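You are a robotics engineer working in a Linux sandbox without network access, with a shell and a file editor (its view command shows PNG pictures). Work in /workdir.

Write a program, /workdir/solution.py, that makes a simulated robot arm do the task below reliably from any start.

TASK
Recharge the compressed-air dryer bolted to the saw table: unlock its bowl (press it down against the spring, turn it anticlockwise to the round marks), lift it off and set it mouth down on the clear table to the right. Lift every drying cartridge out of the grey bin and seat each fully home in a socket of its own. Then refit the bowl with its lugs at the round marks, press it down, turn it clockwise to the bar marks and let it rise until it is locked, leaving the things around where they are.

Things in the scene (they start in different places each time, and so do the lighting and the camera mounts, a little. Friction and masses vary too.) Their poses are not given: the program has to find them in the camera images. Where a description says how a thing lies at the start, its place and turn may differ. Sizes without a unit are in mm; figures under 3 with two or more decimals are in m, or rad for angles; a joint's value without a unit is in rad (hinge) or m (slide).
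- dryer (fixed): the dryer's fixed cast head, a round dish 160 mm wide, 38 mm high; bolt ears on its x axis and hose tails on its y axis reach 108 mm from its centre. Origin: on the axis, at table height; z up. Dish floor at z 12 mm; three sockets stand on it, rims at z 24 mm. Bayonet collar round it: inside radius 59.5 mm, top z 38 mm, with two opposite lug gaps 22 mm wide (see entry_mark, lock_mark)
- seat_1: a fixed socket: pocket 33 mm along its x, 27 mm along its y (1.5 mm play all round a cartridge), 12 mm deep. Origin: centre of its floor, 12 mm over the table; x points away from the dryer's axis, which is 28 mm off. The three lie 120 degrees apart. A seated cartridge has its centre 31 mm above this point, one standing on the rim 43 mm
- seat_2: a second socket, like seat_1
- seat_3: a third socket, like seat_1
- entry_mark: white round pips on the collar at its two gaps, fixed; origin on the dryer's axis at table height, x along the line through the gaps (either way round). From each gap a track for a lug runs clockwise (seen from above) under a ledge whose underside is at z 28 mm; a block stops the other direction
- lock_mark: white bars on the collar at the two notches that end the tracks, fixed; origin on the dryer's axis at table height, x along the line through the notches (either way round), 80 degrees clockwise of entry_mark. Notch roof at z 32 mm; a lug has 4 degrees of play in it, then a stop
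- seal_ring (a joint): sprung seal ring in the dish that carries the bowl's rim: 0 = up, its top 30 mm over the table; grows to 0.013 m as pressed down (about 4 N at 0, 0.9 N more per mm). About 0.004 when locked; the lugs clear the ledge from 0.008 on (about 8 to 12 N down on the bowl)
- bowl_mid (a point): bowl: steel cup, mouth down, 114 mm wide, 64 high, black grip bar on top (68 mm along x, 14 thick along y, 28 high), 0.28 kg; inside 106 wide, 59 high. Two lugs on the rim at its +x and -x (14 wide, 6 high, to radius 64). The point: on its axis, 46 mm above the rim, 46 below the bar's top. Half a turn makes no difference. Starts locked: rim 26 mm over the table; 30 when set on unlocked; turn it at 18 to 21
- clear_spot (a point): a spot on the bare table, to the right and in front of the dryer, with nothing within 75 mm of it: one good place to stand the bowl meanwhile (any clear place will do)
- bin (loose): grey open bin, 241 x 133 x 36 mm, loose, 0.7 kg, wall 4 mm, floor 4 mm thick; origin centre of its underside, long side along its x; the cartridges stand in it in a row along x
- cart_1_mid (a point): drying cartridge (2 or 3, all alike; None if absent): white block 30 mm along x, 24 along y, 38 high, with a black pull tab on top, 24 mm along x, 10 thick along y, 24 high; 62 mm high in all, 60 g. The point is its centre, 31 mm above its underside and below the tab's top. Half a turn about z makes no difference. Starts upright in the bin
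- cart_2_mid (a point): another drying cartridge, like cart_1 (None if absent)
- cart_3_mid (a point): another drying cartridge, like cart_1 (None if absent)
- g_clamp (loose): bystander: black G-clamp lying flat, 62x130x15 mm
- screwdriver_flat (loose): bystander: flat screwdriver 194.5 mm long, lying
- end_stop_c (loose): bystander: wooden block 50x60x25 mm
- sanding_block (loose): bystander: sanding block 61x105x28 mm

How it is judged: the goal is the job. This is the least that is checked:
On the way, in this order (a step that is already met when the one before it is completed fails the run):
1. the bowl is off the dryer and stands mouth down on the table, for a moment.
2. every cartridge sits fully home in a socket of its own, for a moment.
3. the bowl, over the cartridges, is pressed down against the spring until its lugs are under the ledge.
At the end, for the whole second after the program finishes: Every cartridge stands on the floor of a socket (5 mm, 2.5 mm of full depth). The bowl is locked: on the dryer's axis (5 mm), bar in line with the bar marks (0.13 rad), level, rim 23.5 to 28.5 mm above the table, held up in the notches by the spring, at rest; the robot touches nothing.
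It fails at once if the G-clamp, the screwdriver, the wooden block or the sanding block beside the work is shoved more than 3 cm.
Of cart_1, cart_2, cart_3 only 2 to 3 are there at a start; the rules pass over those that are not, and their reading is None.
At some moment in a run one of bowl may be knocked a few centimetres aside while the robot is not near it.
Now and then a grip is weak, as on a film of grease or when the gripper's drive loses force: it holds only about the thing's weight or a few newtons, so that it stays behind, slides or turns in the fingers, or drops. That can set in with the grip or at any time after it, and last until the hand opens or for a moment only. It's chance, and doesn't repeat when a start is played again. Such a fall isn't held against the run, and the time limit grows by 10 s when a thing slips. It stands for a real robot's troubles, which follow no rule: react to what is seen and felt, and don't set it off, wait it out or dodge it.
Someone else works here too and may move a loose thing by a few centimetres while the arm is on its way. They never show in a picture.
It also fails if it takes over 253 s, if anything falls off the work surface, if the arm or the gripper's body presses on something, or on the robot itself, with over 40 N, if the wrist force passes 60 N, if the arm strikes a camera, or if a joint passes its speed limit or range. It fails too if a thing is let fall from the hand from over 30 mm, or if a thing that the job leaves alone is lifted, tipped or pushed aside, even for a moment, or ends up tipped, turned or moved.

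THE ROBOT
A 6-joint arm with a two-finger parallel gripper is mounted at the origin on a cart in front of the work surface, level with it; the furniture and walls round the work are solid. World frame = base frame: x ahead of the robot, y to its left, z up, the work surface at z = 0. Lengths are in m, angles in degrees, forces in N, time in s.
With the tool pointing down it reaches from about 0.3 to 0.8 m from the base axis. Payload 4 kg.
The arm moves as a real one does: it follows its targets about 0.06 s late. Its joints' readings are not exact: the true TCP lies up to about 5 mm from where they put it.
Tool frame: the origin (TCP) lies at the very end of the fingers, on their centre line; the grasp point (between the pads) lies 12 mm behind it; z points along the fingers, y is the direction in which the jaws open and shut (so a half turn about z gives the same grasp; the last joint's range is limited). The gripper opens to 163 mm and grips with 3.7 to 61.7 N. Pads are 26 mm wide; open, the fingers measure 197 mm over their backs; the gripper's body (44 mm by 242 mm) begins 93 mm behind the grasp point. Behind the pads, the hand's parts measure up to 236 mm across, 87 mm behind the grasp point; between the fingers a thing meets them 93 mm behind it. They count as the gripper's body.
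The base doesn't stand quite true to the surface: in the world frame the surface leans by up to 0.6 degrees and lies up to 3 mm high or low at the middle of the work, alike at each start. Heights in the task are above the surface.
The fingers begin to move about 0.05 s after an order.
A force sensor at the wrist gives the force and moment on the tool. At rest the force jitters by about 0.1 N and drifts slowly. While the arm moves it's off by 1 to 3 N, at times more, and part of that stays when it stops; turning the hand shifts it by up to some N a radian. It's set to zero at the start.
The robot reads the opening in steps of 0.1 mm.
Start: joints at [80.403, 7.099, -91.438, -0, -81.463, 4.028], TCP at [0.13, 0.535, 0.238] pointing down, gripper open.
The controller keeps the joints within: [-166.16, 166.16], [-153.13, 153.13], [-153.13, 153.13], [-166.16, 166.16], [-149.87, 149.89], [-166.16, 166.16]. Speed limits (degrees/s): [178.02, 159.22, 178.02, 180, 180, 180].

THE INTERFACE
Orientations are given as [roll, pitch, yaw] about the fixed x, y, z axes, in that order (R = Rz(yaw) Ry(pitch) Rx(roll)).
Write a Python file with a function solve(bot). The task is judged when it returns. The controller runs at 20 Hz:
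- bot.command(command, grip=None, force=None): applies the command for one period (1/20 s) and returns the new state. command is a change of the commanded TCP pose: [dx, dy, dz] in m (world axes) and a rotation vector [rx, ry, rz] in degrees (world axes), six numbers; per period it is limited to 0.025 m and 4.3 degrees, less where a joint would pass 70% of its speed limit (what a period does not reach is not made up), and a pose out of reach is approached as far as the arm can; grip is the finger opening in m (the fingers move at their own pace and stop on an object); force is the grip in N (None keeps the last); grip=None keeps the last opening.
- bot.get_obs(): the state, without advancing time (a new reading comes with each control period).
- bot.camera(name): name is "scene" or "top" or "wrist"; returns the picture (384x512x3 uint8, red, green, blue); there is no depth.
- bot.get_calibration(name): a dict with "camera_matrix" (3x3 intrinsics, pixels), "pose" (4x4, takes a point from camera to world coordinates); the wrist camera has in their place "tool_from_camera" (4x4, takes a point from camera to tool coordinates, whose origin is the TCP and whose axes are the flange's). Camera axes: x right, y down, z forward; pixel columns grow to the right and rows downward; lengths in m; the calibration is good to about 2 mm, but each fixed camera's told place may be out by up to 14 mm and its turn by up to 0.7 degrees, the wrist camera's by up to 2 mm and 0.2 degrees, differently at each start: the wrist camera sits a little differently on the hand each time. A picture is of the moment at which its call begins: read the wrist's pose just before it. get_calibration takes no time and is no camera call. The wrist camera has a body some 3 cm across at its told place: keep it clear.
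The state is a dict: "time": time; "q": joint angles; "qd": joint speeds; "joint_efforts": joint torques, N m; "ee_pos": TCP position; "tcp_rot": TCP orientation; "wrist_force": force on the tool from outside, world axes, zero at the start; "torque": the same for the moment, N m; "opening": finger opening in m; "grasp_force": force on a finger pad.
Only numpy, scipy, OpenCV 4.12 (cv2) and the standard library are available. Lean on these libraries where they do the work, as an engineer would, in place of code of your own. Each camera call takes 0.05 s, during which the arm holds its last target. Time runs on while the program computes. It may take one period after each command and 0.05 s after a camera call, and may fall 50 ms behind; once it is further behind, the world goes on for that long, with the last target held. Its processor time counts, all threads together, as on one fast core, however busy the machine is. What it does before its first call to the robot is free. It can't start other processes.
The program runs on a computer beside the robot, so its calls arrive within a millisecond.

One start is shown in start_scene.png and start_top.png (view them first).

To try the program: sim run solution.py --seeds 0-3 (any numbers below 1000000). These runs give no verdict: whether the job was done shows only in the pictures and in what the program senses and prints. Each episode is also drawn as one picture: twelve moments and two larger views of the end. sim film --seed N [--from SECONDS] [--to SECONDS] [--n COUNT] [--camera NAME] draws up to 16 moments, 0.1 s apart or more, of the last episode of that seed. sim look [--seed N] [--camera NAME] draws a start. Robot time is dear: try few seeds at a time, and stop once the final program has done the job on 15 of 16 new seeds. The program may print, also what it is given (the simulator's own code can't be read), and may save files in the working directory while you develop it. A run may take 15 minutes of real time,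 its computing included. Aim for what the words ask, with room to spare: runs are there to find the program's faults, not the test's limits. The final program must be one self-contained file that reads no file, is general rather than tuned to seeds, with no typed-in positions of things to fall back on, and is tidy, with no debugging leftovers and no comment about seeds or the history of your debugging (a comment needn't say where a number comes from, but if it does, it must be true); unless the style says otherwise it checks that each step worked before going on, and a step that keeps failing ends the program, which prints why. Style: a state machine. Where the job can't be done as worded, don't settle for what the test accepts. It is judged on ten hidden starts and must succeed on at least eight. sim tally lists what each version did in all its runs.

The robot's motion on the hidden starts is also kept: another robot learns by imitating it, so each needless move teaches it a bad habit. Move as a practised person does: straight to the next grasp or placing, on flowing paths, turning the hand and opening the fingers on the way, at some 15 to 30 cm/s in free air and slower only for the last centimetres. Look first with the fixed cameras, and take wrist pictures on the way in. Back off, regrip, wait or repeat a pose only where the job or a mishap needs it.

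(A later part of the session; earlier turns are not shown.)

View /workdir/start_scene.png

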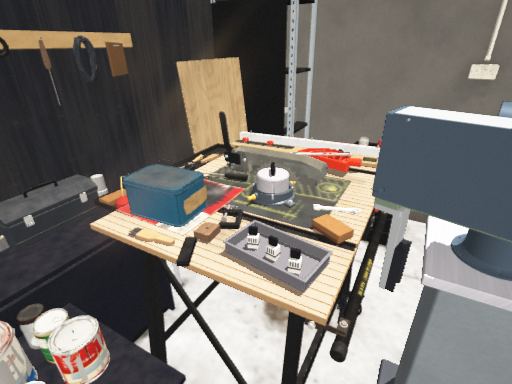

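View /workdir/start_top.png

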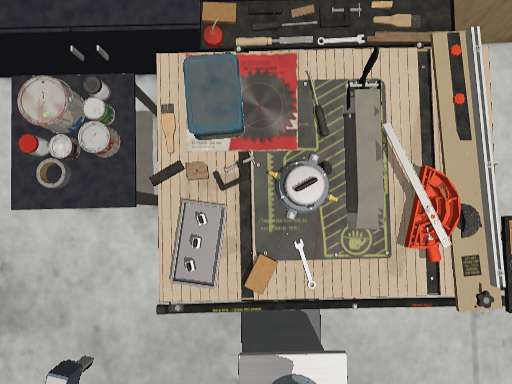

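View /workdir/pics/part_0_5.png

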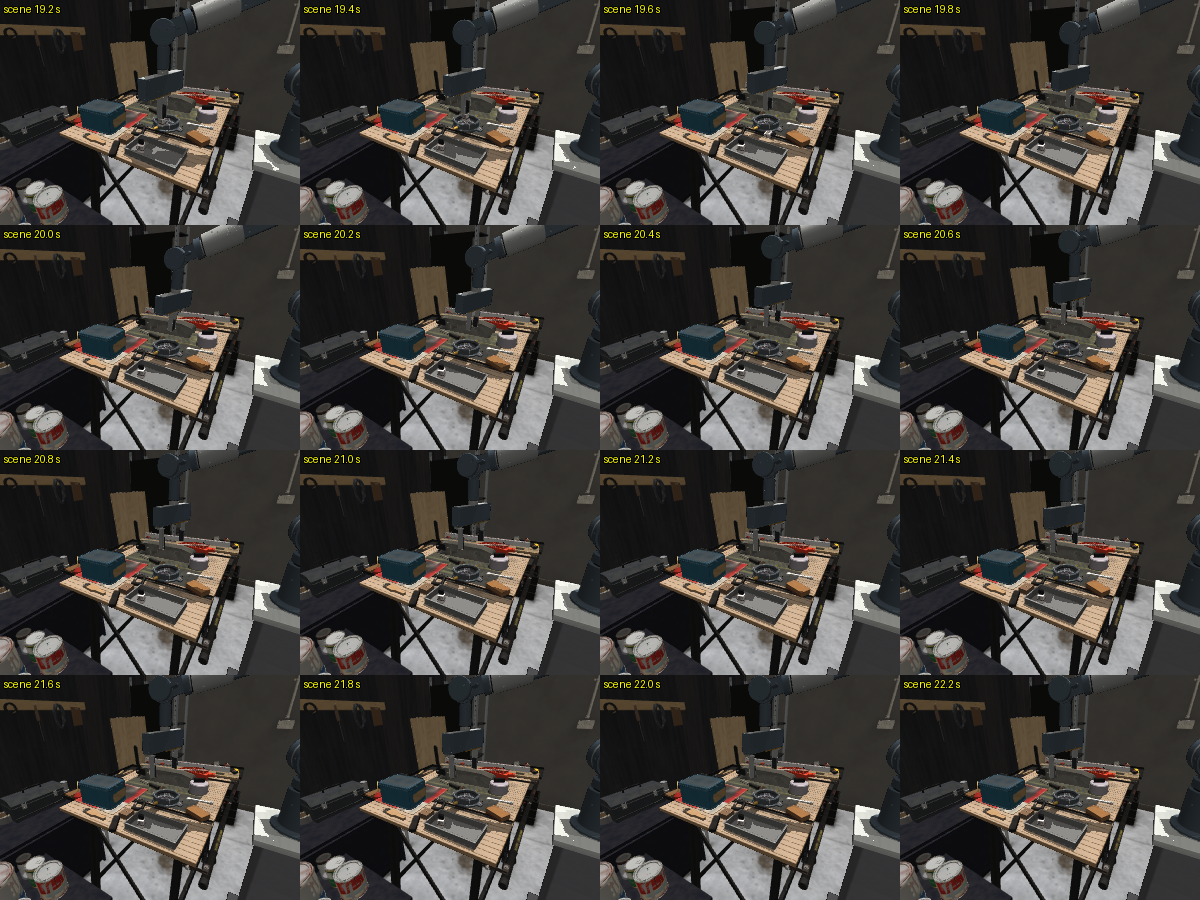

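```bash
cd /workdir && sim film --seed 5 --from 19.5 --to 19.8 --n 4 --camera wrist; sim film --seed 5 --from 19.5 --to 19.8 --n 4 --camera scene; ls -t pics | head -3; sim tally | tail -3
```

```text
picture: /workdir/pics/part_1_5.png
picture: /workdir/pics/part_2_5.png
part_2_5.png
part_1_5.png
part_0_5.png
version 7, trial.py: 4 runs, on seeds 5-8; peak wrist force 23 N, highest fall 0 mm, largest shift of a thing to be left alone 2 mm
version 8, trial.py: 3 runs, on seeds 5-7; peak wrist force 47 N, highest fall 718 mm, largest shift of a thing to be left alone 2 mm
The program as it stands hasn't run.
```

View /workdir/pics/part_1_5.png

View /workdir/pics/part_2_5.png

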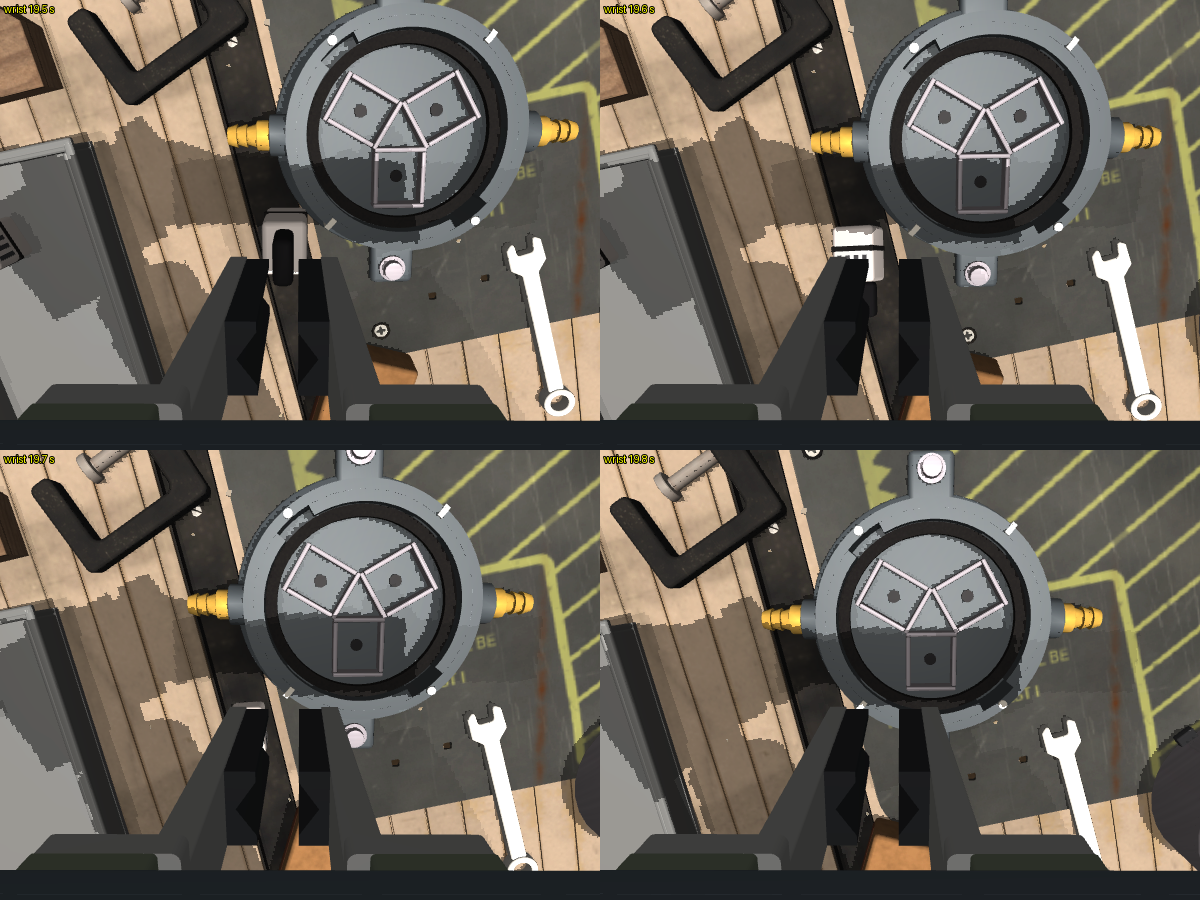

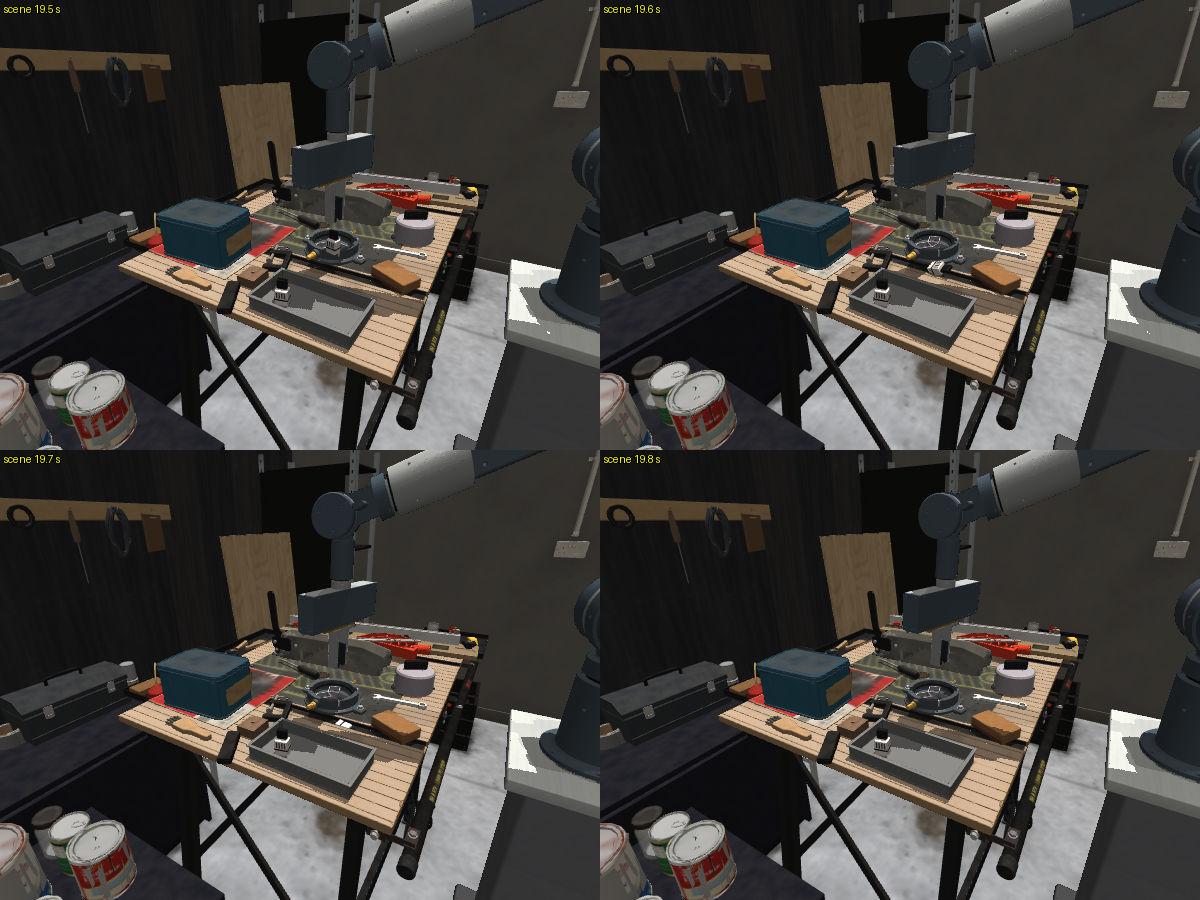

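```bash
cd /workdir && python3 - <<'E'
from dev.u import *
for key in ('2974','0995'):
    d=pickle.load(open(f'data/inj1/run_{key}.pkl','rb'))
    L=d['log']
    for i in range(0,len(L),1):
        sp,o,g,f=L[i]
        if i%20==0 and o['time']>(26 if key=='2974' else 76) and o['time']<(58 if key=='2974' else 100):
            H=handpose(o); r=Rot.from_matrix(H[:3,:3]@sp[:3,:3].T).as_rotvec(degrees=True)
            print('%.1f'%o['time'],(H[:3,3]*1000).round(0),'perr',((H[:3,3]-sp[:3,3])*1000).round(1),'rerr',r.round(1),'q',np.round(o['q']),'qd',np.round(o['qd']))
E
python3 tr.py 2974 54.3 55.1
```

```text
26.1 [544. -11.  67.] perr [0.1 0.2 1.7] rerr [-0.   0.   0.1] q [   3.   15. -103.   -0.  -62.   52.] qd [-0.  1. -1. -0.  2. -0.]
27.1 [544. -11.  49.] perr [-0.  -0.1  1.8] rerr [-0.  0.  0.] q [   3.   16. -104.   -0.  -60.   52.] qd [-0.  1. -1. -0.  2. -0.]
28.1 [541. -11.  39.] perr [ -2.8  -0.2 -10.1] rerr [-0.   0.4 -0. ] q [   3.   17. -104.   -0.  -59.   52.] qd [ -0.  -6.   1.  -0. -12.   0.]
29.1 [508. 103. 106.] perr [  6.3 -18.4   2.5] rerr [-0.1  0.2 -4.5] q [  15.    7. -107.    2.  -65.   28.] qd [ 31.  -5.  -6.   0.   2. -43.]
30.1 [458. 266.  91.] perr [ 2.7 -0.4  9.1] rerr [ 0.2 -0.  -3.4] q [  33.    9. -106.    2.  -62.  -27.] qd [  2.   6.  -3.  -0.   9. -54.]
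31.1 [455. 267.  42.] perr [-0.2 -0.   2.8] rerr [-0. -0.  0.] q [  34.   13. -108.    2.  -57.  -40.] qd [ 0.  3. -1. -0.  4. -0.]
32.1 [454. 266.  24.] perr [-0.8 -0.4 -5.2] rerr [-0.1  0.1  0.1] q [  34.   15. -109.    2.  -55.  -40.] qd [ 0. -3. -0.  0. -7. -0.]
33.1 [444. 267. 176.] perr [-0.8 -0.4 -6. ] rerr [-0.   0.2  0. ] q [  35.    4. -101.    0.  -74.  -37.] qd [  0.  -3.   7.  -1. -10.   0.]
34.1 [504. 249. 191.] perr [-1.   0.7  0.7] rerr [-0.  0. -0.] q [ 30.  11. -93.  -0. -76. -42.] qd [-2.  2.  3.  0. -1. -2.]
36.0 [450. 256. 113.] perr [-1.1 -0.5  1.8] rerr [ 1.8 -0.4 -0.1] q [ 42.  25. -89. -12. -87. -28.] qd [  9.  32.  25. -14. -25.  10.]
37.0 [451. 257.  56.] perr [-0.5 -0.2  4.2] rerr [-0.1  0.2 -0.1] q [  46.   48.  -73.  -19. -101.  -24.] qd [ 1.  8.  3. -0.  5.  2.]
38.0 [451. 256.  30.] perr [-0.2 -0.6  1.4] rerr [-0.1  0.   0. ] q [ 46.  50. -73. -19. -99. -23.] qd [-0.  2.  0. -0.  1.  0.]
39.0 [451. 257.  12.] perr [-0.   0.4 -0.2] rerr [-0.   0.   0.1] q [ 46.  51. -73. -19. -97. -22.] qd [-0.  1. -0. -0.  0.  0.]
40.0 [455. 264. 108.] perr [0.5 0.5 4.4] rerr [-1.8  0.3  0.1] q [ 44.  34. -81. -15. -94. -26.] qd [ -6. -31. -26.  12.  29.  -6.]
41.0 [454. 263. 100.] perr [0.2 0.2 5.5] rerr [-1.9  0.4  0.2] q [  34.    8. -107.    1.  -63.  -40.] qd [-15. -21. -24.  26.  29. -26.]
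42.0 [455. 263.  76.] perr [0.9 0.2 8.5] rerr [-1.2 -0.1  0.3] q [  13.   -1. -124.   46.  -46.  -89.] qd [-20.   6.  -9.  46.  -0. -55.]
43.0 [454. 263.  22.] perr [0.  0.  2.3] rerr [ 0.  -0.1  0. ] q [   8.    8. -126.   61.  -45. -110.] qd [-0.  2.  0.  2.  1. -3.]
44.0 [454. 261. 122.] perr [ 0.  -2.3 -4.2] rerr [ 1.  -2.9  2.7] q [  11.   -7. -124.   45.  -51.  -78.] qd [ 22. -11.  13. -47.  -2. 122.]
45.0 [454. 264. 112.] perr [0.1 0.4 4.1] rerr [ 1.5 -1.8  4.3] q [  32.    4. -109.    4.  -61.   37.] qd [ 11.  19.  12. -20. -10.  64.]
46.1 [451. 262.  42.] perr [-0.9 -0.1 -1.3] rerr [ 0.1 -0.9  2.1] q [  35.   13. -109.   -0.  -58.   50.] qd [ 0.  0. -0.  0.  0.  0.]
47.1 [486. 133. 129.] perr [-2.6 19.4  1.9] rerr [-0.4 -1.1  5.4] q [  20.    4. -108.   -1.  -67.   73.] qd [-32.  -1.  -1.  -0.  -1.  22.]
48.2 [529. -48.  97.] perr [0.6 0.8 7. ] rerr [-0.7 -0.8  2.2] q [  -1.   10. -105.   -1.  -64.   64.] qd [-2.  7. -5.  1. 15. -3.]
49.2 [528. -48.  53.] perr [-0.1  0.2  0.7] rerr [-0.6 -0.7  2. ] q [  -1.   13. -107.   -1.  -59.   64.] qd [-0.  2. -1.  0.  3. -0.]
50.3 [515. -73. 139.] perr [12.4 16.5 -0.6] rerr [-0.5 -1.3 -1.4] q [  -3.    5. -105.   -0.  -68.   50.] qd [-24. -19. -12.   1.  -6. -96.]
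51.3 [ 409. -202.  144.] perr [ 1.4 -2.2  6.7] rerr [ 0.6 -0.9 -1.1] q [ -22.   -5. -114.    1.  -70.  -47.] qd [  6.   0.  -4.   0.   4. -54.]
52.4 [ 408. -196.   62.] perr [-0.   0.2 -0.2] rerr [ 0.8 -0.5  2.1] q [ -22.    1. -118.    1.  -60.  -58.] qd [-0.  1. -0.  0.  2.  0.]
53.4 [431. -98. 149.] perr [-12.8 -10.4  -1.1] rerr [ 0.9 -0.7  1.9] q [  -9.   -7. -116.    1.  -71.  -44.] qd [29. 14. 16.  0. -1. 29.]
54.5 [517. -23. 107.] perr [-1.   0.1  1. ] rerr [ 0.8 -0.4  2. ] q [   1.    8. -106.    1.  -66.  -35.] qd [ 0.  5. -1. -0.  6.  0.]
55.5 [518. -23. 147.] perr [0.6 0.3 5. ] rerr [ 0.8 -0.7  2.1] q [   1.    5. -104.    1.  -70.  -35.] qd [-0.  0. -0.  0. -0.  0.]
56.5 [518. -24.  97.] perr [-0.1 -0.3 -6. ] rerr [ 0.7 -0.5  2.1] q [   1.    8. -107.    1.  -65.  -35.] qd [ 0. -1. -0.  0. -3.  0.]
57.5 [ 448. -123.  152.] perr [ 6.2 15.4  1.3] rerr [ 0.7 -0.7  2.2] q [ -11.   -4. -112.    1.  -71.  -47.] qd [-35.  -0.  -1.   0.  -1. -34.]
77.5 [571. 304. 184.] perr [12.4 -1.2 10.2] rerr [-1.1 -0.2  0.1] q [ 31.  23. -78.   1. -78. -56.] qd [  0. -13. -30.  13.  26.  -0.]
78.5 [518. 314. 107.] perr [0.9 0.6 5.9] rerr [-2.  -0.2  0.3] q [  16.   13. -104.   39.  -58.  -91.] qd [-22.   5.  -9.  46.  -0. -50.]
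79.5 [517. 313.  43.] perr [-0.5 -0.2  1.5] rerr [-0.  0.  0.] q [  10.   22. -106.   56.  -57. -112.] qd [ 0.  1.  0.  2.  2. -2.]
80.5 [517. 313.  25.] perr [-0.4  0.2  1.6] rerr [-0.  0.  0.] q [  10.   24. -106.   57.  -56. -114.] qd [-0.  3.  1.  1.  1. -2.]
81.5 [518. 313.  17.] perr [ 1.   0.  -8.2] rerr [ 0.   0.2 -0.3] q [  10.   25. -105.   58.  -55. -115.] qd [  0. -10.  -0.  -7.  -6.  11.]
82.5 [518. 303. 109.] perr [0.9 0.1 4.1] rerr [ 2.2 -0.4 -0.4] q [  22.   13. -101.   24.  -58.  -76.] qd [ 20.   3.  10. -44.  -7.  43.]
83.5 [518. 302.  94.] perr [ 0.3 -0.2  4.7] rerr [ 2.3 -0.3 -0.3] q [ 39.  27. -85. -10. -75. -45.] qd [ 14.  23.  20. -23. -24.  19.]
84.5 [518. 303.  59.] perr [0.7 0.4 8.8] rerr [ 1.  -0.2 -0.3] q [ 48.  52. -65. -26. -98. -35.] qd [ 2. 17.  9. -5. -3.  5.]
85.5 [517. 302.  18.] perr [-0.6 -0.3  1.6] rerr [-0.1  0.  -0. ] q [ 48.  57. -63. -27. -97. -33.] qd [ 0.  2. -0. -0.  1.  0.]
86.6 [516. 307. 123.] perr [0.  1.6 3.6] rerr [-2.  -0.1  0.3] q [ 47.  43. -68. -23. -97. -38.] qd [ -9. -29. -25.  18.  28.  -6.]
87.6 [516. 305.  96.] perr [-0.3 -0.7  8.9] rerr [-1.  -0.1  0.3] q [ 36.  22. -91.  -3. -69. -51.] qd [-5. -3. -7. 10. 12. -9.]
88.6 [514. 305.  45.] perr [-2.1 -1.6 -9.7] rerr [-0.2  0.3  0. ] q [ 34.  24. -94.  -0. -62. -53.] qd [ -0.  -6.   1.   0. -11.   0.]
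89.6 [567. 121. 131.] perr [-3.2 16.4  3.6] rerr [ 0.1 -0.3  0. ] q [ 16.  16. -94.  -0. -70. -92.] qd [-28.   0.   0.  -0.  -1. -28.]
90.7 [594.  12.  75.] perr [-0.8 -0.6  2.8] rerr [ 0.   0.1 -0.1] q [   5.   21.  -94.    0.  -65. -103.] qd [-0.  5. -1.  0.  6.  0.]
91.7 [595.  13.  50.] perr [-0.1  0.1  1.3] rerr [ 0.  0. -0.] q [   5.   23.  -95.    0.  -62. -103.] qd [-0.  1.  0. -0.  0. -0.]
92.8 [532. -43. 148.] perr [14.4 13.5  2.9] rerr [-0.  -0.3  4.6] q [  -0.    8. -101.    0.  -71.  -83.] qd [-21. -32. -33.   0.   0.  54.]
93.9 [ 452. -162.  146.] perr [-3.7  0.3  5.6] rerr [ 0.  -0.   0.1] q [ -15.   -0. -110.    0.  -70.  -44.] qd [ 0. 18. 13. -0.  6.  3.]
95.0 [ 464. -166.   65.] perr [ 0.4 -0.2  2.2] rerr [-0. -0.  0.] q [ -15.    7. -112.    0.  -61.  -43.] qd [ 0.  1. -1.  0.  2.  0.]
96.0 [457. -89. 149.] perr [  3.2 -18.6   1.3] rerr [-0.  -0.4 -0.4] q [  -6.   -3. -112.    0.  -71.  -34.] qd [ 34. -16. -10.  -0.  -6.  32.]
97.0 [582.  37. 147.] perr [-2.1 -2.6  6.5] rerr [ 0.   0.  -0.2] q [  7.  16. -92.   0. -72. -21.] qd [2. 9. 2. 0. 8. 1.]
98.1 [587.  40.  97.] perr [0.1 0.  1.9] rerr [ 0. -0.  0.] q [  8.  19. -94.  -0. -67. -20.] qd [-0.  1. -1. -0.  2. -0.]
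99.1 [587.  39. 121.] perr [ 1.3 -0.4 10.7] rerr [-0.1 -0.4  0. ] q [  8.  17. -93.  -0. -69. -21.] qd [ 0.  8. -8.  1. 12. -0.]
54.34 [518.2 -23.4 119. ] err [0.4 0.1 4.6] v [ -23.   -1. -114.] yaw 35.5 F [ 0.3 -0.6 -2.8] [-0.03 -0.01  0.03] op 13.9 22.0
54.39 [516.8 -23.4 113.9] err [-0.9  0.1  2.8] v [ -26.   -1. -101.] yaw 35.5 F [ 1.2 -0.1 -3.6] [-0.03  0.03  0.03] op 13.9 22.0
54.44 [516.4 -23.5 110. ] err [-1.4  0.1  1.6] v [-10.  -0. -78.] yaw 35.5 F [ 1.  -1.2 -3.5] [-0.04  0.05  0.02] op 13.9 22.0
54.49 [516.8 -23.5 107.3] err [-1.   0.1  1. ] v [  9.  -0. -55.] yaw 35.5 F [ 1.3 -0.5 -3.1] [-0.03  0.01  0.03] op 13.9 22.0
54.54 [517.6 -23.5 105.4] err [-0.2  0.1  0.6] v [ 16.   0. -37.] yaw 35.5 F [ 1.  -1.3 -3.3] [-0.04 -0.02  0.02] op 13.9 22.0
54.59 [518.2 -23.5 104.1] err [0.4 0.1 0.3] v [ 11.   0. -26.] yaw 35.5 F [ 1.1 -0.6 -3.4] [-0.03 -0.05  0.02] op 13.9 22.0
54.64 [518.2 -23.5 103.2] err [0.4 0.1 0.4] v [  1.  -0. -19.] yaw 35.5 F [ 0.3 -0.8 -2.6] [-0.03 -0.02  0.03] op 13.9 22.0
54.69 [518.  -23.5 102.4] err [0.2 0.  0.6] v [ -4.  -0. -15.] yaw 35.5 F [ 0.6 -1.1 -2.4] [-0.04 -0.02  0.03] op 13.9 22.0
54.74 [517.9 -23.5 101.7] err [0.1 0.  0.9] v [ -3.  -0. -14.] yaw 35.5 F [ 0.6 -0.9 -2.4] [-0.04 -0.01  0.04] op 13.9 22.0
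54.79 [517.9 -23.5 101. ] err [0.1 0.  1.1] v [  0.  -0. -15.] yaw 35.5 F [ 0.6 -1.  -2.6] [-0.05 -0.02  0.04] op 13.9 22.0
54.84 [518.  -23.5 100.1] err [0.2 0.  1.3] v [  2.   0. -18.] yaw 35.5 F [ 1.  -1.1 -2.9] [-0.04 -0.01  0.03] op 13.9 22.0
54.89 [518.1 -23.5  99. ] err [0.2 0.  1.2] v [  1.  -0. -21.] yaw 35.5 F [-0.2 -0.5 -0.3] [-0.04  0.01  0.03] op 13.9 22.0
54.94 [518.2 -23.6  98.2] err [ 0.4 -0.1  1.3] v [  3.  -2. -17.] yaw 35.5 F [-0.5 -2.9  6.9] [0.01 0.13 0.07] op 13.9 22.0
54.99 [518.2 -23.8  97.7] err [ 0.4 -0.3 -2.2] v [ -1.  -5. -10.] yaw 35.5 F [-1.2 -3.4  7.7] [-0.08  0.33  0.04] op 13.9 22.0
55.04 [518.  -23.8  97.8] err [ 0.2 -0.3 -6. ] v [-4.  1.  3.] yaw 35.5 F [ 1.1 -0.8  2.9] [ 0.41 -0.21  0.02] op 13.9 22.0
55.09 [516.3 -23.6  98.9] err [ -1.5  -0.1 -11.2] v [-34.   3.  22.] yaw 35.6 F [ 0.7 -0.4 -5.4] [ 0.   -0.09  0.02] op 13.9 22.0
```

```bash
cd /workdir && cat > t_fall.py <<'E'
import sys,time
from dev.u import *
import dev.vision as V
def feats(views,pose):
    out=[]
    for v in views:
        labels=np.zeros_like(v.hidden)
        for index in (1,0):
            cv2.fillConvexPoly(labels,np.round(v.hull(CARTRIDGE[index],pose)*16).astype(np.int32),index+1,shift=4)
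        labels[v.hidden>0]=0
        h,b=v.grey[labels==1],v.grey[labels==2]
        vis=v.shows(apply(pose,np.vstack([p.points for p in CARTRIDGE]))).mean()
        if min(len(h),len(b))<5: out.append('none'); continue
        rgb=v.rgb[labels==2].astype(float); sel=b>np.percentile(b,50)-1; c=rgb[sel].mean(0)
        out.append('vis %.2f tab %s body %s r/b %.2f'%(vis,np.percentile(h,[35,60,80]).round(),np.percentile(b,[30,50,70]).round(),c[0]/c[2]))
    return ' | '.join(out)
ims=[]
for a in sys.argv[1:]:
    f,i=a.split(':'); i=int(i); d=pickle.load(open(f'data/{f}.pkl','rb'))
    views=[mkview(d['pics'][k],d['shift']) for k in (i,i+1)]
    dry=d['dryer'][:3,3]
    around=(handpose(d['pics'][i]['obs'])[:3,3]*.85+handpose(d['pics'][i+1]['obs'])[:3,3]*.15)
    ground=lambda p: dry[2]+(0.024 if gap(p,dry)<.08 else 0.002)
    print('==',a)
    def note(tag,m,*e):
        if m.score:
            low=apply(m.pose,np.vstack([p.points for p in CARTRIDGE]))[:,2].min()
            print('  %.2f %s lean %3.0f low %4.0f'%(m.score,(middle(m.pose)*1000).round(),lean_of(m.pose),low*1000),feats(views,m.pose),e[1])
    V.note=note
    t=time.process_time(); r=list(fallen_cartridges(views,around,ground)); print('  ->',[show(m) for m in r],round(time.process_time()-t,2))
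    for m in r: ims+=[draw(v,any_shade(CARTRIDGE),m.pose,3,50) for v in views]
if ims: save('v.png',grid(ims,6))
E
python3 t_fall.py inj1/run_0995:{7,12,21,23,25,27,29,31,33} inj1/run_2974:{14,16,30} inj1/run_8245:35
python3 - <<'E'
from dev.u import *
for key in ('7963','5076','5380','9027','3847'):
    L=pickle.load(open(f'data/run_{key}.pkl','rb'))['log']; mr=[];mp=[]
    for i in range(6,len(L)):
        sp,o,g,f=L[i]; H=handpose(o)
        if np.abs(L[i-4][0][:3,:3]-sp[:3,:3]).max()<0.002: mr.append((np.degrees(Rot.from_matrix(H[:3,:3]@sp[:3,:3].T).magnitude()),o['time']))
        if np.abs(L[i-4][0][:3,3]-sp[:3,3]).max()<0.0003: mp.append((length(H[:3,3]-sp[:3,3])*1000,o['time']))
    print(key,np.round(sorted(mr)[-3:],2).tolist(),np.round(sorted(mp)[-3:],2).tolist())
E
```

```text
== inj1/run_0995:7
  0.74 [640. 137.   8.] lean 106 low   -7 vis 0.52 tab [77. 80. 83.] body [65. 70. 75.] r/b 1.16 | vis 0.54 tab [66. 69. 71.] body [52. 58. 63.] r/b 1.17 0.91
  0.82 [572. 317.  28.] lean   1 low    2 vis 1.00 tab [21. 38. 56.] body [101. 140. 188.] r/b 1.04 | vis 1.00 tab [19. 30. 41.] body [102. 154. 172.] r/b 1.04 0.87
  0.90 [509. 310.  27.] lean   1 low    2 vis 1.00 tab [23. 48. 77.] body [104. 135. 205.] r/b 1.01 | vis 1.00 tab [27. 52. 68.] body [101. 172. 228.] r/b 0.99 0.87
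  0.76 [660. 184.   4.] lean 110 low  -19 vis 0.46 tab [66. 69. 72.] body [63. 68. 72.] r/b 1.18 | vis 0.46 tab [54. 58. 62.] body [53. 58. 62.] r/b 1.20 0.85
  0.61 [602.  51.  -4.] lean 143 low  -36 vis 1.00 tab [153. 161. 165.] body [117. 161. 165.] r/b 0.94 | vis 0.88 tab [125. 130. 133.] body [ 70. 127. 132.] r/b 0.94 0.64
  0.53 [387. 122. -53.] lean  77 low  -72 vis 1.00 tab [31. 35. 39.] body [37. 46. 53.] r/b 1.45 | none 0.57
  0.45 [556.  79. -62.] lean 138 low  -96 vis 1.00 tab [42. 78. 88.] body [ 81. 172. 176.] r/b 0.93 | vis 1.00 tab [ 31.  64. 100.] body [ 33.  58. 101.] r/b 0.89 0.55
  -> ['0.82 [571.6 317.    2.7] yaw 13.5 tilt [0.9 1. ]', '0.90 [508.4 310.6   2.2] yaw 4.0 tilt [0.3 0.9]'] 6.96
== inj1/run_0995:12
  0.56 [664. -43.   5.] lean  97 low  -10 vis 0.88 tab [114. 116. 119.] body [113. 116. 120.] r/b 1.23 | vis 0.88 tab [114. 117. 120.] body [112. 114. 118.] r/b 1.21 0.76
  0.60 [643. -63.  -2.] lean  81 low  -19 vis 1.00 tab [115. 117. 119.] body [120. 124. 131.] r/b 1.24 | vis 1.00 tab [114. 117. 119.] body [119. 122. 131.] r/b 1.23 0.69
  0.54 [673.  20.  -9.] lean 109 low  -32 vis 0.77 tab [169. 213. 243.] body [179. 184. 187.] r/b 0.95 | vis 0.77 tab [129. 190. 243.] body [175. 182. 186.] r/b 0.95 0.67
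  0.73 [593.   6. -17.] lean 141 low  -48 vis 1.00 tab [112. 184. 192.] body [ 97. 168. 186.] r/b 0.94 | vis 1.00 tab [178. 180. 182.] body [168. 174. 182.] r/b 0.95 0.66
  0.74 [692.  50.  -7.] lean 110 low  -23 vis 0.46 tab [147. 174. 177.] body [108. 126. 178.] r/b 1.39 | vis 0.46 tab [164. 177. 179.] body [109. 119. 179.] r/b 1.40 0.65
  0.56 [571.  74.  10.] lean 144 low  -26 vis 1.00 tab [ 91.  94. 119.] body [91. 93. 95.] r/b 0.91 | vis 1.00 tab [89. 91. 93.] body [91. 93. 95.] r/b 0.91 0.65
  0.51 [692. 137.  20.] lean 120 low   -8 vis 0.88 tab [58. 61. 64.] body [59. 64. 71.] r/b 1.18 | vis 0.88 tab [62. 65. 68.] body [60. 65. 70.] r/b 1.14 0.64
  -> [] 8.32
== inj1/run_0995:21
  0.55 [627. 388.  58.] lean 152 low   23 vis 1.00 tab [22. 95. 98.] body [32. 94. 97.] r/b 1.08 | vis 1.00 tab [146. 151. 157.] body [147. 174. 187.] r/b 1.24 0.68
  0.45 [534. 232.  -8.] lean  58 low  -33 vis 1.00 tab [ 86.  94. 103.] body [100. 150. 179.] r/b 1.20 | vis 1.00 tab [ 42. 141. 158.] body [ 83. 147. 172.] r/b 1.15 0.58
  0.72 [662. 340.  -1.] lean  71 low  -22 vis 0.53 tab [181. 186. 187.] body [184. 186. 188.] r/b 1.23 | vis 0.53 tab [181. 183. 184.] body [183. 184. 185.] r/b 1.23 0.58
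  0.67 [650. 284. -25.] lean 142 low  -56 vis 0.95 tab [175. 181. 184.] body [169. 175. 179.] r/b 1.19 | vis 0.95 tab [144. 177. 180.] body [167. 172. 176.] r/b 1.22 0.57
  0.38 [606. 232.   6.] lean 146 low  -30 vis 1.00 tab [172. 178. 186.] body [162. 179. 188.] r/b 1.22 | vis 1.00 tab [ 47. 156. 169.] body [141. 175. 185.] r/b 1.22 0.57
  0.54 [601. 378.  -8.] lean  94 low  -24 vis 1.00 tab [ 90. 102. 113.] body [106. 158. 182.] r/b 1.15 | vis 1.00 tab [104. 119. 167.] body [167. 184. 189.] r/b 1.23 0.54
  0.46 [540. 376.   3.] lean  20 low  -25 vis 1.00 tab [80. 88. 96.] body [ 55. 113. 123.] r/b 1.30 | vis 1.00 tab [ 83.  91. 106.] body [ 94. 103. 107.] r/b 1.25 0.53
  -> [] 8.28
== inj1/run_0995:23
  0.62 [774. 348.  57.] lean  87 low   41 vis 0.36 tab [205. 207. 209.] body [203. 208. 210.] r/b 1.28 | vis 0.39 tab [191. 196. 201.] body [190. 196. 200.] r/b 1.33 0.8
  0.52 [699. 340.  10.] lean  60 low  -12 vis 1.00 tab [38. 41. 44.] body [40. 44. 49.] r/b 1.14 | vis 1.00 tab [34. 37. 40.] body [37. 41. 52.] r/b 1.14 0.63
  0.55 [687. 179.  22.] lean 145 low  -14 vis 1.00 tab [173. 181. 190.] body [181. 197. 207.] r/b 1.20 | vis 1.00 tab [159. 169. 177.] body [ 73. 176. 190.] r/b 1.22 0.61
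  0.68 [736. 129.  -8.] lean 139 low  -39 vis 1.00 tab [54. 67. 82.] body [58. 62. 66.] r/b 1.14 | vis 1.00 tab [44. 56. 62.] body [48. 53. 57.] r/b 1.13 0.6
  0.43 [716. 387.  56.] lean  53 low   30 vis 1.00 tab [12. 18. 23.] body [111. 114. 116.] r/b 1.06 | vis 1.00 tab [165. 168. 170.] body [131. 152. 166.] r/b 1.05 0.59
  0.78 [788. 232.  55.] lean  53 low   28 none | none 0.58
  0.56 [628. 369. -15.] lean  92 low  -30 vis 1.00 tab [ 51. 103. 110.] body [143. 207. 211.] r/b 1.21 | vis 1.00 tab [149. 163. 172.] body [158. 187. 189.] r/b 1.23 0.57
  -> ['0.56 [652.8 369.5 -14.3] yaw -177.9 tilt [  3.5 -92.2]'] 9.04
== inj1/run_0995:25
  0.59 [648. 274.  11.] lean 123 low  -13 vis 1.00 tab [176. 181. 184.] body [170. 181. 185.] r/b 1.23 | vis 1.00 tab [177. 182. 184.] body [154. 182. 187.] r/b 1.23 0.79
  0.56 [629. 402.  37.] lean 150 low    1 vis 1.00 tab [46. 49. 51.] body [ 46.  51. 109.] r/b 1.09 | vis 1.00 tab [ 41. 108. 111.] body [ 66. 109. 112.] r/b 1.07 0.67
  0.54 [677. 377.   7.] lean  89 low   -6 vis 1.00 tab [38. 52. 63.] body [60. 64. 67.] r/b 1.12 | vis 1.00 tab [35. 40. 46.] body [57. 62. 65.] r/b 1.14 0.59
  0.44 [529. 380. -17.] lean 108 low  -39 vis 1.00 tab [109. 118. 160.] body [119. 135. 156.] r/b 1.12 | vis 1.00 tab [152. 162. 171.] body [119. 164. 187.] r/b 1.17 0.59
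  0.46 [705. 333.  -6.] lean 143 low  -41 vis 1.00 tab [ 64.  73. 155.] body [59. 62. 65.] r/b 1.11 | vis 1.00 tab [ 61.  69. 127.] body [58. 62. 66.] r/b 1.12 0.58
  0.45 [727. 398.  35.] lean 123 low   11 vis 1.00 tab [109. 111. 113.] body [107. 109. 111.] r/b 1.06 | vis 0.80 tab [108. 110. 113.] body [ 43.  63. 179.] r/b 0.97 0.56
  0.50 [697. 409.  16.] lean 136 low  -13 vis 1.00 tab [ 20. 108. 112.] body [109. 111. 112.] r/b 1.08 | vis 1.00 tab [ 18.  49. 108.] body [107. 109. 111.] r/b 1.05 0.56
  -> ['0.56 [631.3 389.6  58.7] yaw 103.0 tilt [-147.8  -23. ]'] 8.99
== inj1/run_0995:27
  0.88 [558.  45.  35.] lean   1 low    9 vis 1.00 tab [38. 69. 93.] body [125. 197. 248.] r/b 0.99 | vis 1.00 tab [38. 62. 77.] body [109. 188. 248.] r/b 1.00 0.89
  0.47 [573. -60.   6.] lean 147 low  -30 vis 1.00 tab [113. 152. 187.] body [108. 111. 125.] r/b 1.61 | vis 1.00 tab [ 93. 111. 118.] body [110. 113. 130.] r/b 1.66 0.76
  0.50 [609. -65. -16.] lean 144 low  -52 vis 1.00 tab [105. 108. 112.] body [117. 119. 122.] r/b 1.08 | vis 1.00 tab [113. 117. 120.] body [118. 121. 124.] r/b 1.08 0.76
  0.58 [635. -52.   2.] lean  94 low  -11 vis 1.00 tab [123. 125. 128.] body [113. 119. 127.] r/b 1.24 | vis 1.00 tab [124. 127. 130.] body [109. 112. 118.] r/b 1.21 0.75
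  0.51 [672. -59.  -1.] lean  89 low  -14 vis 1.00 tab [109. 114. 118.] body [110. 114. 119.] r/b 1.22 | vis 1.00 tab [109. 111. 113.] body [111. 114. 119.] r/b 1.20 0.65
  0.68 [594.  20.  -9.] lean 142 low  -39 vis 1.00 tab [160. 163. 167.] body [162. 166. 169.] r/b 0.95 | vis 1.00 tab [162. 164. 186.] body [164. 168. 171.] r/b 0.95 0.64
  0.68 [611.  72. -17.] lean 144 low  -52 vis 1.00 tab [105. 164. 167.] body [ 92. 149. 155.] r/b 0.93 | vis 1.00 tab [ 81. 146. 156.] body [ 89. 148. 155.] r/b 0.92 0.64
  -> ['0.88 [559.   45.1   9.7] yaw 166.6 tilt [-0.7 -1.2]'] 9.08
== inj1/run_0995:29
  0.86 [558.  47.  32.] lean   2 low    7 vis 0.82 tab [38. 61. 76.] body [107. 202. 234.] r/b 1.00 | vis 0.79 tab [31. 50. 59.] body [106. 193. 236.] r/b 1.00 0.88
  0.50 [500.  45.  -1.] lean  98 low  -18 vis 0.75 tab [100. 102. 103.] body [124. 168. 177.] r/b 0.95 | vis 0.72 tab [100. 102. 104.] body [124. 153. 164.] r/b 0.95 0.73
  0.68 [633. 128.  19.] lean 139 low  -15 vis 1.00 tab [75. 79. 82.] body [67. 72. 78.] r/b 1.22 | vis 0.50 tab [76. 79. 83.] body [69. 73. 77.] r/b 1.19 0.62
  0.45 [594.  75. -39.] lean 128 low  -70 vis 1.00 tab [153. 160. 162.] body [161. 164. 167.] r/b 0.92 | vis 1.00 tab [144. 147. 149.] body [143. 147. 150.] r/b 0.90 0.59
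  0.47 [569. 108.  12.] lean 136 low  -21 vis 1.00 tab [ 67. 119. 154.] body [ 85. 136. 157.] r/b 0.92 | vis 1.00 tab [ 74.  93. 149.] body [ 94. 145. 151.] r/b 0.91 0.56
  0.38 [426. 132.  19.] lean  48 low   -7 vis 1.00 tab [41. 52. 59.] body [51. 58. 64.] r/b 1.27 | vis 1.00 tab [50. 56. 61.] body [58. 64. 69.] r/b 1.35 0.56
  0.55 [313. 133.   5.] lean 138 low  -25 vis 1.00 tab [45. 49. 66.] body [54. 65. 74.] r/b 1.33 | vis 1.00 tab [41. 46. 51.] body [57. 63. 71.] r/b 1.24 0.54
  -> ['0.86 [557.9  47.4   7.3] yaw -11.4 tilt [1.9 0.7]'] 8.68
== inj1/run_0995:31
  0.92 [515. 278.  24.] lean  60 low   -0 vis 1.00 tab [30. 36. 41.] body [213. 226. 228.] r/b 1.00 | vis 1.00 tab [25. 32. 38.] body [194. 219. 220.] r/b 0.98 0.73
  0.67 [669. 396.  10.] lean 144 low  -22 vis 1.00 tab [59. 62. 64.] body [35. 48. 53.] r/b 1.05 | vis 1.00 tab [50. 53. 56.] body [40. 47. 51.] r/b 1.08 0.6
  0.33 [578. 452.  -1.] lean  91 low  -16 none | none 0.57
  0.48 [691. 342.  16.] lean 142 low  -19 vis 1.00 tab [26. 32. 37.] body [55. 58. 61.] r/b 1.14 | vis 0.69 tab [30. 46. 51.] body [41. 48. 51.] r/b 1.09 0.55
  0.63 [619. 200. -95.] lean  94 low -111 vis 1.00 tab [47. 51. 57.] body [ 50.  84. 149.] r/b 1.01 | vis 0.89 tab [44. 47. 56.] body [ 47.  82. 131.] r/b 1.00 0.51
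  0.43 [506. 252.  40.] lean 103 low   21 vis 1.00 tab [47. 51. 90.] body [ 49.  93. 160.] r/b 1.12 | vis 1.00 tab [41. 47. 79.] body [ 46.  89. 150.] r/b 1.14 0.5
  0.54 [651. 320.  27.] lean 143 low   -8 vis 1.00 tab [105. 188. 192.] body [148. 186. 192.] r/b 1.23 | vis 1.00 tab [ 51. 169. 180.] body [101. 170. 180.] r/b 1.24 0.49
  -> ['0.92 [515.7 299.5  11.2] yaw -91.9 tilt [59.9 -0.9]', '0.63 [644.2 198.9 -93.8] yaw 178.4 tilt [ -4.1 -93.5]'] 8.66
== inj1/run_0995:33
  0.87 [517. 304.  16.] lean  90 low    1 vis 1.00 tab [ 47.  63. 152.] body [221. 224. 225.] r/b 0.97 | vis 1.00 tab [ 41.  64. 156.] body [139. 229. 231.] r/b 0.97 0.73
  0.41 [575. 464. -90.] lean  93 low -106 vis 0.39 tab [37. 39. 39.] body [34. 37. 40.] r/b 1.09 | vis 0.36 tab [154. 156. 159.] body [156. 164. 171.] r/b 0.95 0.55
  0.52 [675. 389.  -9.] lean 142 low  -44 vis 1.00 tab [26. 50. 58.] body [48. 53. 57.] r/b 1.09 | vis 1.00 tab [37. 41. 45.] body [44. 57. 62.] r/b 1.09 0.54
  0.45 [542. 322.  25.] lean  87 low   11 vis 1.00 tab [114. 223. 225.] body [182. 183. 184.] r/b 1.00 | vis 1.00 tab [114. 179. 231.] body [180. 181. 183.] r/b 1.00 0.5
  0.54 [572. 248.  39.] lean  88 low   22 vis 1.00 tab [ 50. 147. 155.] body [ 51.  91. 150.] r/b 1.13 | vis 1.00 tab [ 52. 153. 164.] body [ 55.  98. 160.] r/b 1.12 0.5
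  0.62 [584. 146.  15.] lean 143 low  -18 vis 1.00 tab [35. 53. 59.] body [28. 44. 61.] r/b 1.16 | vis 1.00 tab [38. 57. 63.] body [33. 53. 64.] r/b 1.17 0.5
  0.35 [626. 395.   1.] lean  50 low  -26 vis 1.00 tab [152. 156. 159.] body [129. 147. 154.] r/b 1.06 | vis 1.00 tab [166. 171. 175.] body [131. 157. 164.] r/b 0.97 0.47
  -> ['0.87 [517.7 328.7  15.8] yaw -92.9 tilt [90.1 -4.1]'] 9.06
== inj1/run_2974:14
  0.57 [ 583. -192.  -55.] lean  96 low  -71 vis 0.38 tab [61. 62. 65.] body [58. 62. 65.] r/b 1.02 | vis 0.38 tab [70. 72. 73.] body [71. 73. 76.] r/b 1.02 0.88
  0.85 [488. -19.  36.] lean   3 low   10 vis 1.00 tab [21. 30. 37.] body [108. 142. 181.] r/b 0.99 | vis 1.00 tab [26. 35. 42.] body [121. 163. 202.] r/b 0.99 0.85
  0.88 [542.  -9.  33.] lean  91 low   20 vis 1.00 tab [34. 48. 71.] body [114. 172. 186.] r/b 0.99 | vis 1.00 tab [44. 65. 84.] body [146. 197. 207.] r/b 0.99 0.72
  0.73 [ 624. -147.    4.] lean 106 low  -17 vis 0.52 tab [90. 92. 94.] body [ 94.  98. 101.] r/b 1.13 | vis 0.52 tab [104. 106. 108.] body [109. 113. 116.] r/b 1.03 0.68
  0.57 [ 545. -125.    0.] lean  99 low  -15 vis 1.00 tab [ 94.  98. 102.] body [ 93.  96. 107.] r/b 1.22 | vis 1.00 tab [108. 113. 117.] body [106. 109. 119.] r/b 1.17 0.65
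  0.57 [ 572. -114.   -1.] lean  89 low  -14 vis 1.00 tab [102. 105. 107.] body [ 95.  99. 137.] r/b 1.29 | vis 1.00 tab [118. 120. 123.] body [110. 114. 144.] r/b 1.25 0.62
  0.39 [445.  52.  13.] lean 137 low  -21 vis 1.00 tab [55. 60. 65.] body [55. 57. 60.] r/b 0.99 | vis 1.00 tab [65. 69. 75.] body [69. 75. 79.] r/b 1.07 0.6
  -> ['0.85 [487.  -17.8  10.8] yaw 173.2 tilt [2.3 2.6]', '0.88 [525.6  10.2  33.1] yaw 39.5 tilt [69.1 59.4]'] 8.36
== inj1/run_2974:16
  0.95 [454. 266.  12.] lean  88 low   -1 vis 1.00 tab [47. 55. 61.] body [132. 176. 180.] r/b 0.99 | vis 1.00 tab [40. 47. 53.] body [112. 168. 176.] r/b 0.99 0.94
  0.64 [542. 415. -53.] lean 140 low  -87 none | none 0.66
  0.59 [438. 296.  11.] lean  87 low   -2 vis 1.00 tab [47. 55. 61.] body [152. 153. 157.] r/b 0.91 | vis 1.00 tab [40. 46. 52.] body [ 98. 143. 145.] r/b 0.90 0.66
  0.54 [314. 363.  11.] lean   8 low  -16 vis 1.00 tab [32. 55. 60.] body [124. 128. 131.] r/b 1.21 | vis 0.29 tab [52. 55. 56.] body [156. 170. 172.] r/b 1.19 0.61
  0.68 [455. 121. -18.] lean 131 low  -45 vis 1.00 tab [31. 48. 55.] body [46. 50. 54.] r/b 1.12 | vis 1.00 tab [37. 49. 57.] body [44. 48. 52.] r/b 1.10 0.57
  0.63 [484. 281.   8.] lean  76 low   -9 vis 1.00 tab [47. 55. 61.] body [156. 157. 161.] r/b 0.91 | vis 1.00 tab [40. 47. 52.] body [149. 151. 155.] r/b 0.91 0.57
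  0.35 [319. 268.  16.] lean 110 low   -1 vis 1.00 tab [43. 58. 95.] body [32. 44. 93.] r/b 1.03 | none 0.5
  -> ['0.95 [446.9 242.   10.5] yaw 161.4 tilt [-83.8  25.6]', '0.59 [413.7 302.6  10.1] yaw 72.0 tilt [23.2 83.9]', '0.63 [506.2 272.4   1.7] yaw -109.2 tilt [-26.8 -70.7]'] 8.93
== inj1/run_2974:30
  0.88 [529. -50.  33.] lean   1 low    7 vis 1.00 tab [34. 57. 76.] body [140. 207. 236.] r/b 0.99 | vis 1.00 tab [28. 47. 62.] body [112. 170. 230.] r/b 0.99 0.87
  0.84 [489. -19.  35.] lean   3 low    9 vis 1.00 tab [29. 37. 45.] body [136. 190. 219.] r/b 0.99 | vis 1.00 tab [23. 33. 42.] body [121. 174. 203.] r/b 0.99 0.84
  0.66 [529.  -6.  10.] lean  85 low   -6 vis 1.00 tab [153. 155. 161.] body [148. 151. 154.] r/b 0.90 | vis 1.00 tab [147. 150. 157.] body [145. 149. 152.] r/b 0.90 0.7
  0.45 [566. -59.  23.] lean  86 low    7 vis 1.00 tab [57. 62. 86.] body [112. 147. 153.] r/b 0.92 | vis 1.00 tab [49. 58. 77.] body [ 85. 141. 145.] r/b 0.95 0.67
  0.61 [ 549. -122.   17.] lean  95 low    2 vis 1.00 tab [ 99. 104. 111.] body [ 85.  99. 111.] r/b 1.22 | vis 0.64 tab [ 96. 101. 104.] body [ 94.  98. 122.] r/b 1.13 0.65
  0.59 [682. -76. -20.] lean 134 low  -49 vis 1.00 tab [ 66.  98. 104.] body [102. 105. 109.] r/b 1.15 | vis 1.00 tab [ 92.  96. 100.] body [ 97. 100. 104.] r/b 1.16 0.65
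  0.66 [ 608. -116.   15.] lean 111 low   -2 vis 1.00 tab [102. 108. 114.] body [105. 109. 121.] r/b 1.20 | vis 1.00 tab [102. 106. 110.] body [ 98. 103. 112.] r/b 1.21 0.63
  -> ['0.88 [528.7 -49.8   7.6] yaw 114.6 tilt [-0.4 -0.3]', '0.84 [490.4 -19.2   9.6] yaw 174.3 tilt [-0.1 -2.5]'] 8.24
== inj1/run_8245:35
  0.93 [592.  66.  33.] lean   2 low    8 vis 1.00 tab [29. 40. 48.] body [164. 190. 201.] r/b 1.00 | vis 1.00 tab [30. 38. 44.] body [156. 186. 198.] r/b 1.00 0.92
  0.61 [689. 127.   9.] lean  86 low   -8 vis 0.33 tab [30. 40. 56.] body [63. 68. 72.] r/b 1.05 | vis 0.33 tab [54. 62. 63.] body [63. 68. 71.] r/b 1.08 0.84
  0.86 [548.  54.  36.] lean   2 low   10 vis 1.00 tab [40. 54. 61.] body [135. 206. 254.] r/b 1.00 | vis 1.00 tab [33. 53. 63.] body [126. 152. 235.] r/b 1.00 0.83
  0.90 [582.  20.  33.] lean   1 low    7 vis 1.00 tab [31. 47. 63.] body [142. 185. 200.] r/b 1.00 | vis 1.00 tab [27. 39. 53.] body [127. 177. 197.] r/b 1.00 0.83
  0.52 [641. -82. -50.] lean 107 low  -65 vis 1.00 tab [66. 68. 71.] body [120. 123. 127.] r/b 1.13 | vis 1.00 tab [108. 110. 113.] body [119. 125. 131.] r/b 1.14 0.69
  0.63 [695. -39.   2.] lean 134 low  -31 vis 1.00 tab [110. 120. 122.] body [122. 124. 126.] r/b 1.06 | vis 1.00 tab [111. 116. 119.] body [117. 120. 123.] r/b 1.07 0.69
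  0.43 [737.  -6. -15.] lean  22 low  -43 vis 1.00 tab [110. 114. 129.] body [110. 155. 187.] r/b 1.42 | vis 1.00 tab [105. 108. 113.] body [131. 161. 187.] r/b 1.44 0.65
  -> ['0.93 [591.5  65.7   8.4] yaw 45.4 tilt [-0.3  1.9]', '0.61 [664.4 127.1   7.3] yaw -6.2 tilt [-0.8 86. ]', '0.86 [549.1  54.2  10.8] yaw 165.8 tilt [ 0.5 -2.2]', '0.90 [581.6  19.4   7.7] yaw 104.4 tilt [-1.   0.9]'] 8.5
7963 [[0.65, 15.81], [0.68, 25.26], [0.69, 9.36]] [[1.84, 5.86], [1.85, 5.91], [1.86, 5.96]]
5076 [[0.73, 28.67], [0.74, 22.32], [0.78, 9.52]] [[1.17, 5.97], [1.17, 6.07], [1.18, 6.02]]
5380 [[0.74, 28.8], [0.74, 16.05], [0.78, 9.45]] [[1.34, 35.6], [1.34, 35.65], [2.55, 37.05]]
9027 [[0.72, 21.92], [0.76, 29.02], [0.78, 9.52]] [[2.36, 36.22], [2.37, 36.27], [2.61, 36.87]]
3847 [[0.69, 29.37], [0.69, 16.62], [0.77, 9.77]] [[1.39, 5.82], [1.4, 36.47], [2.62, 37.57]]
```

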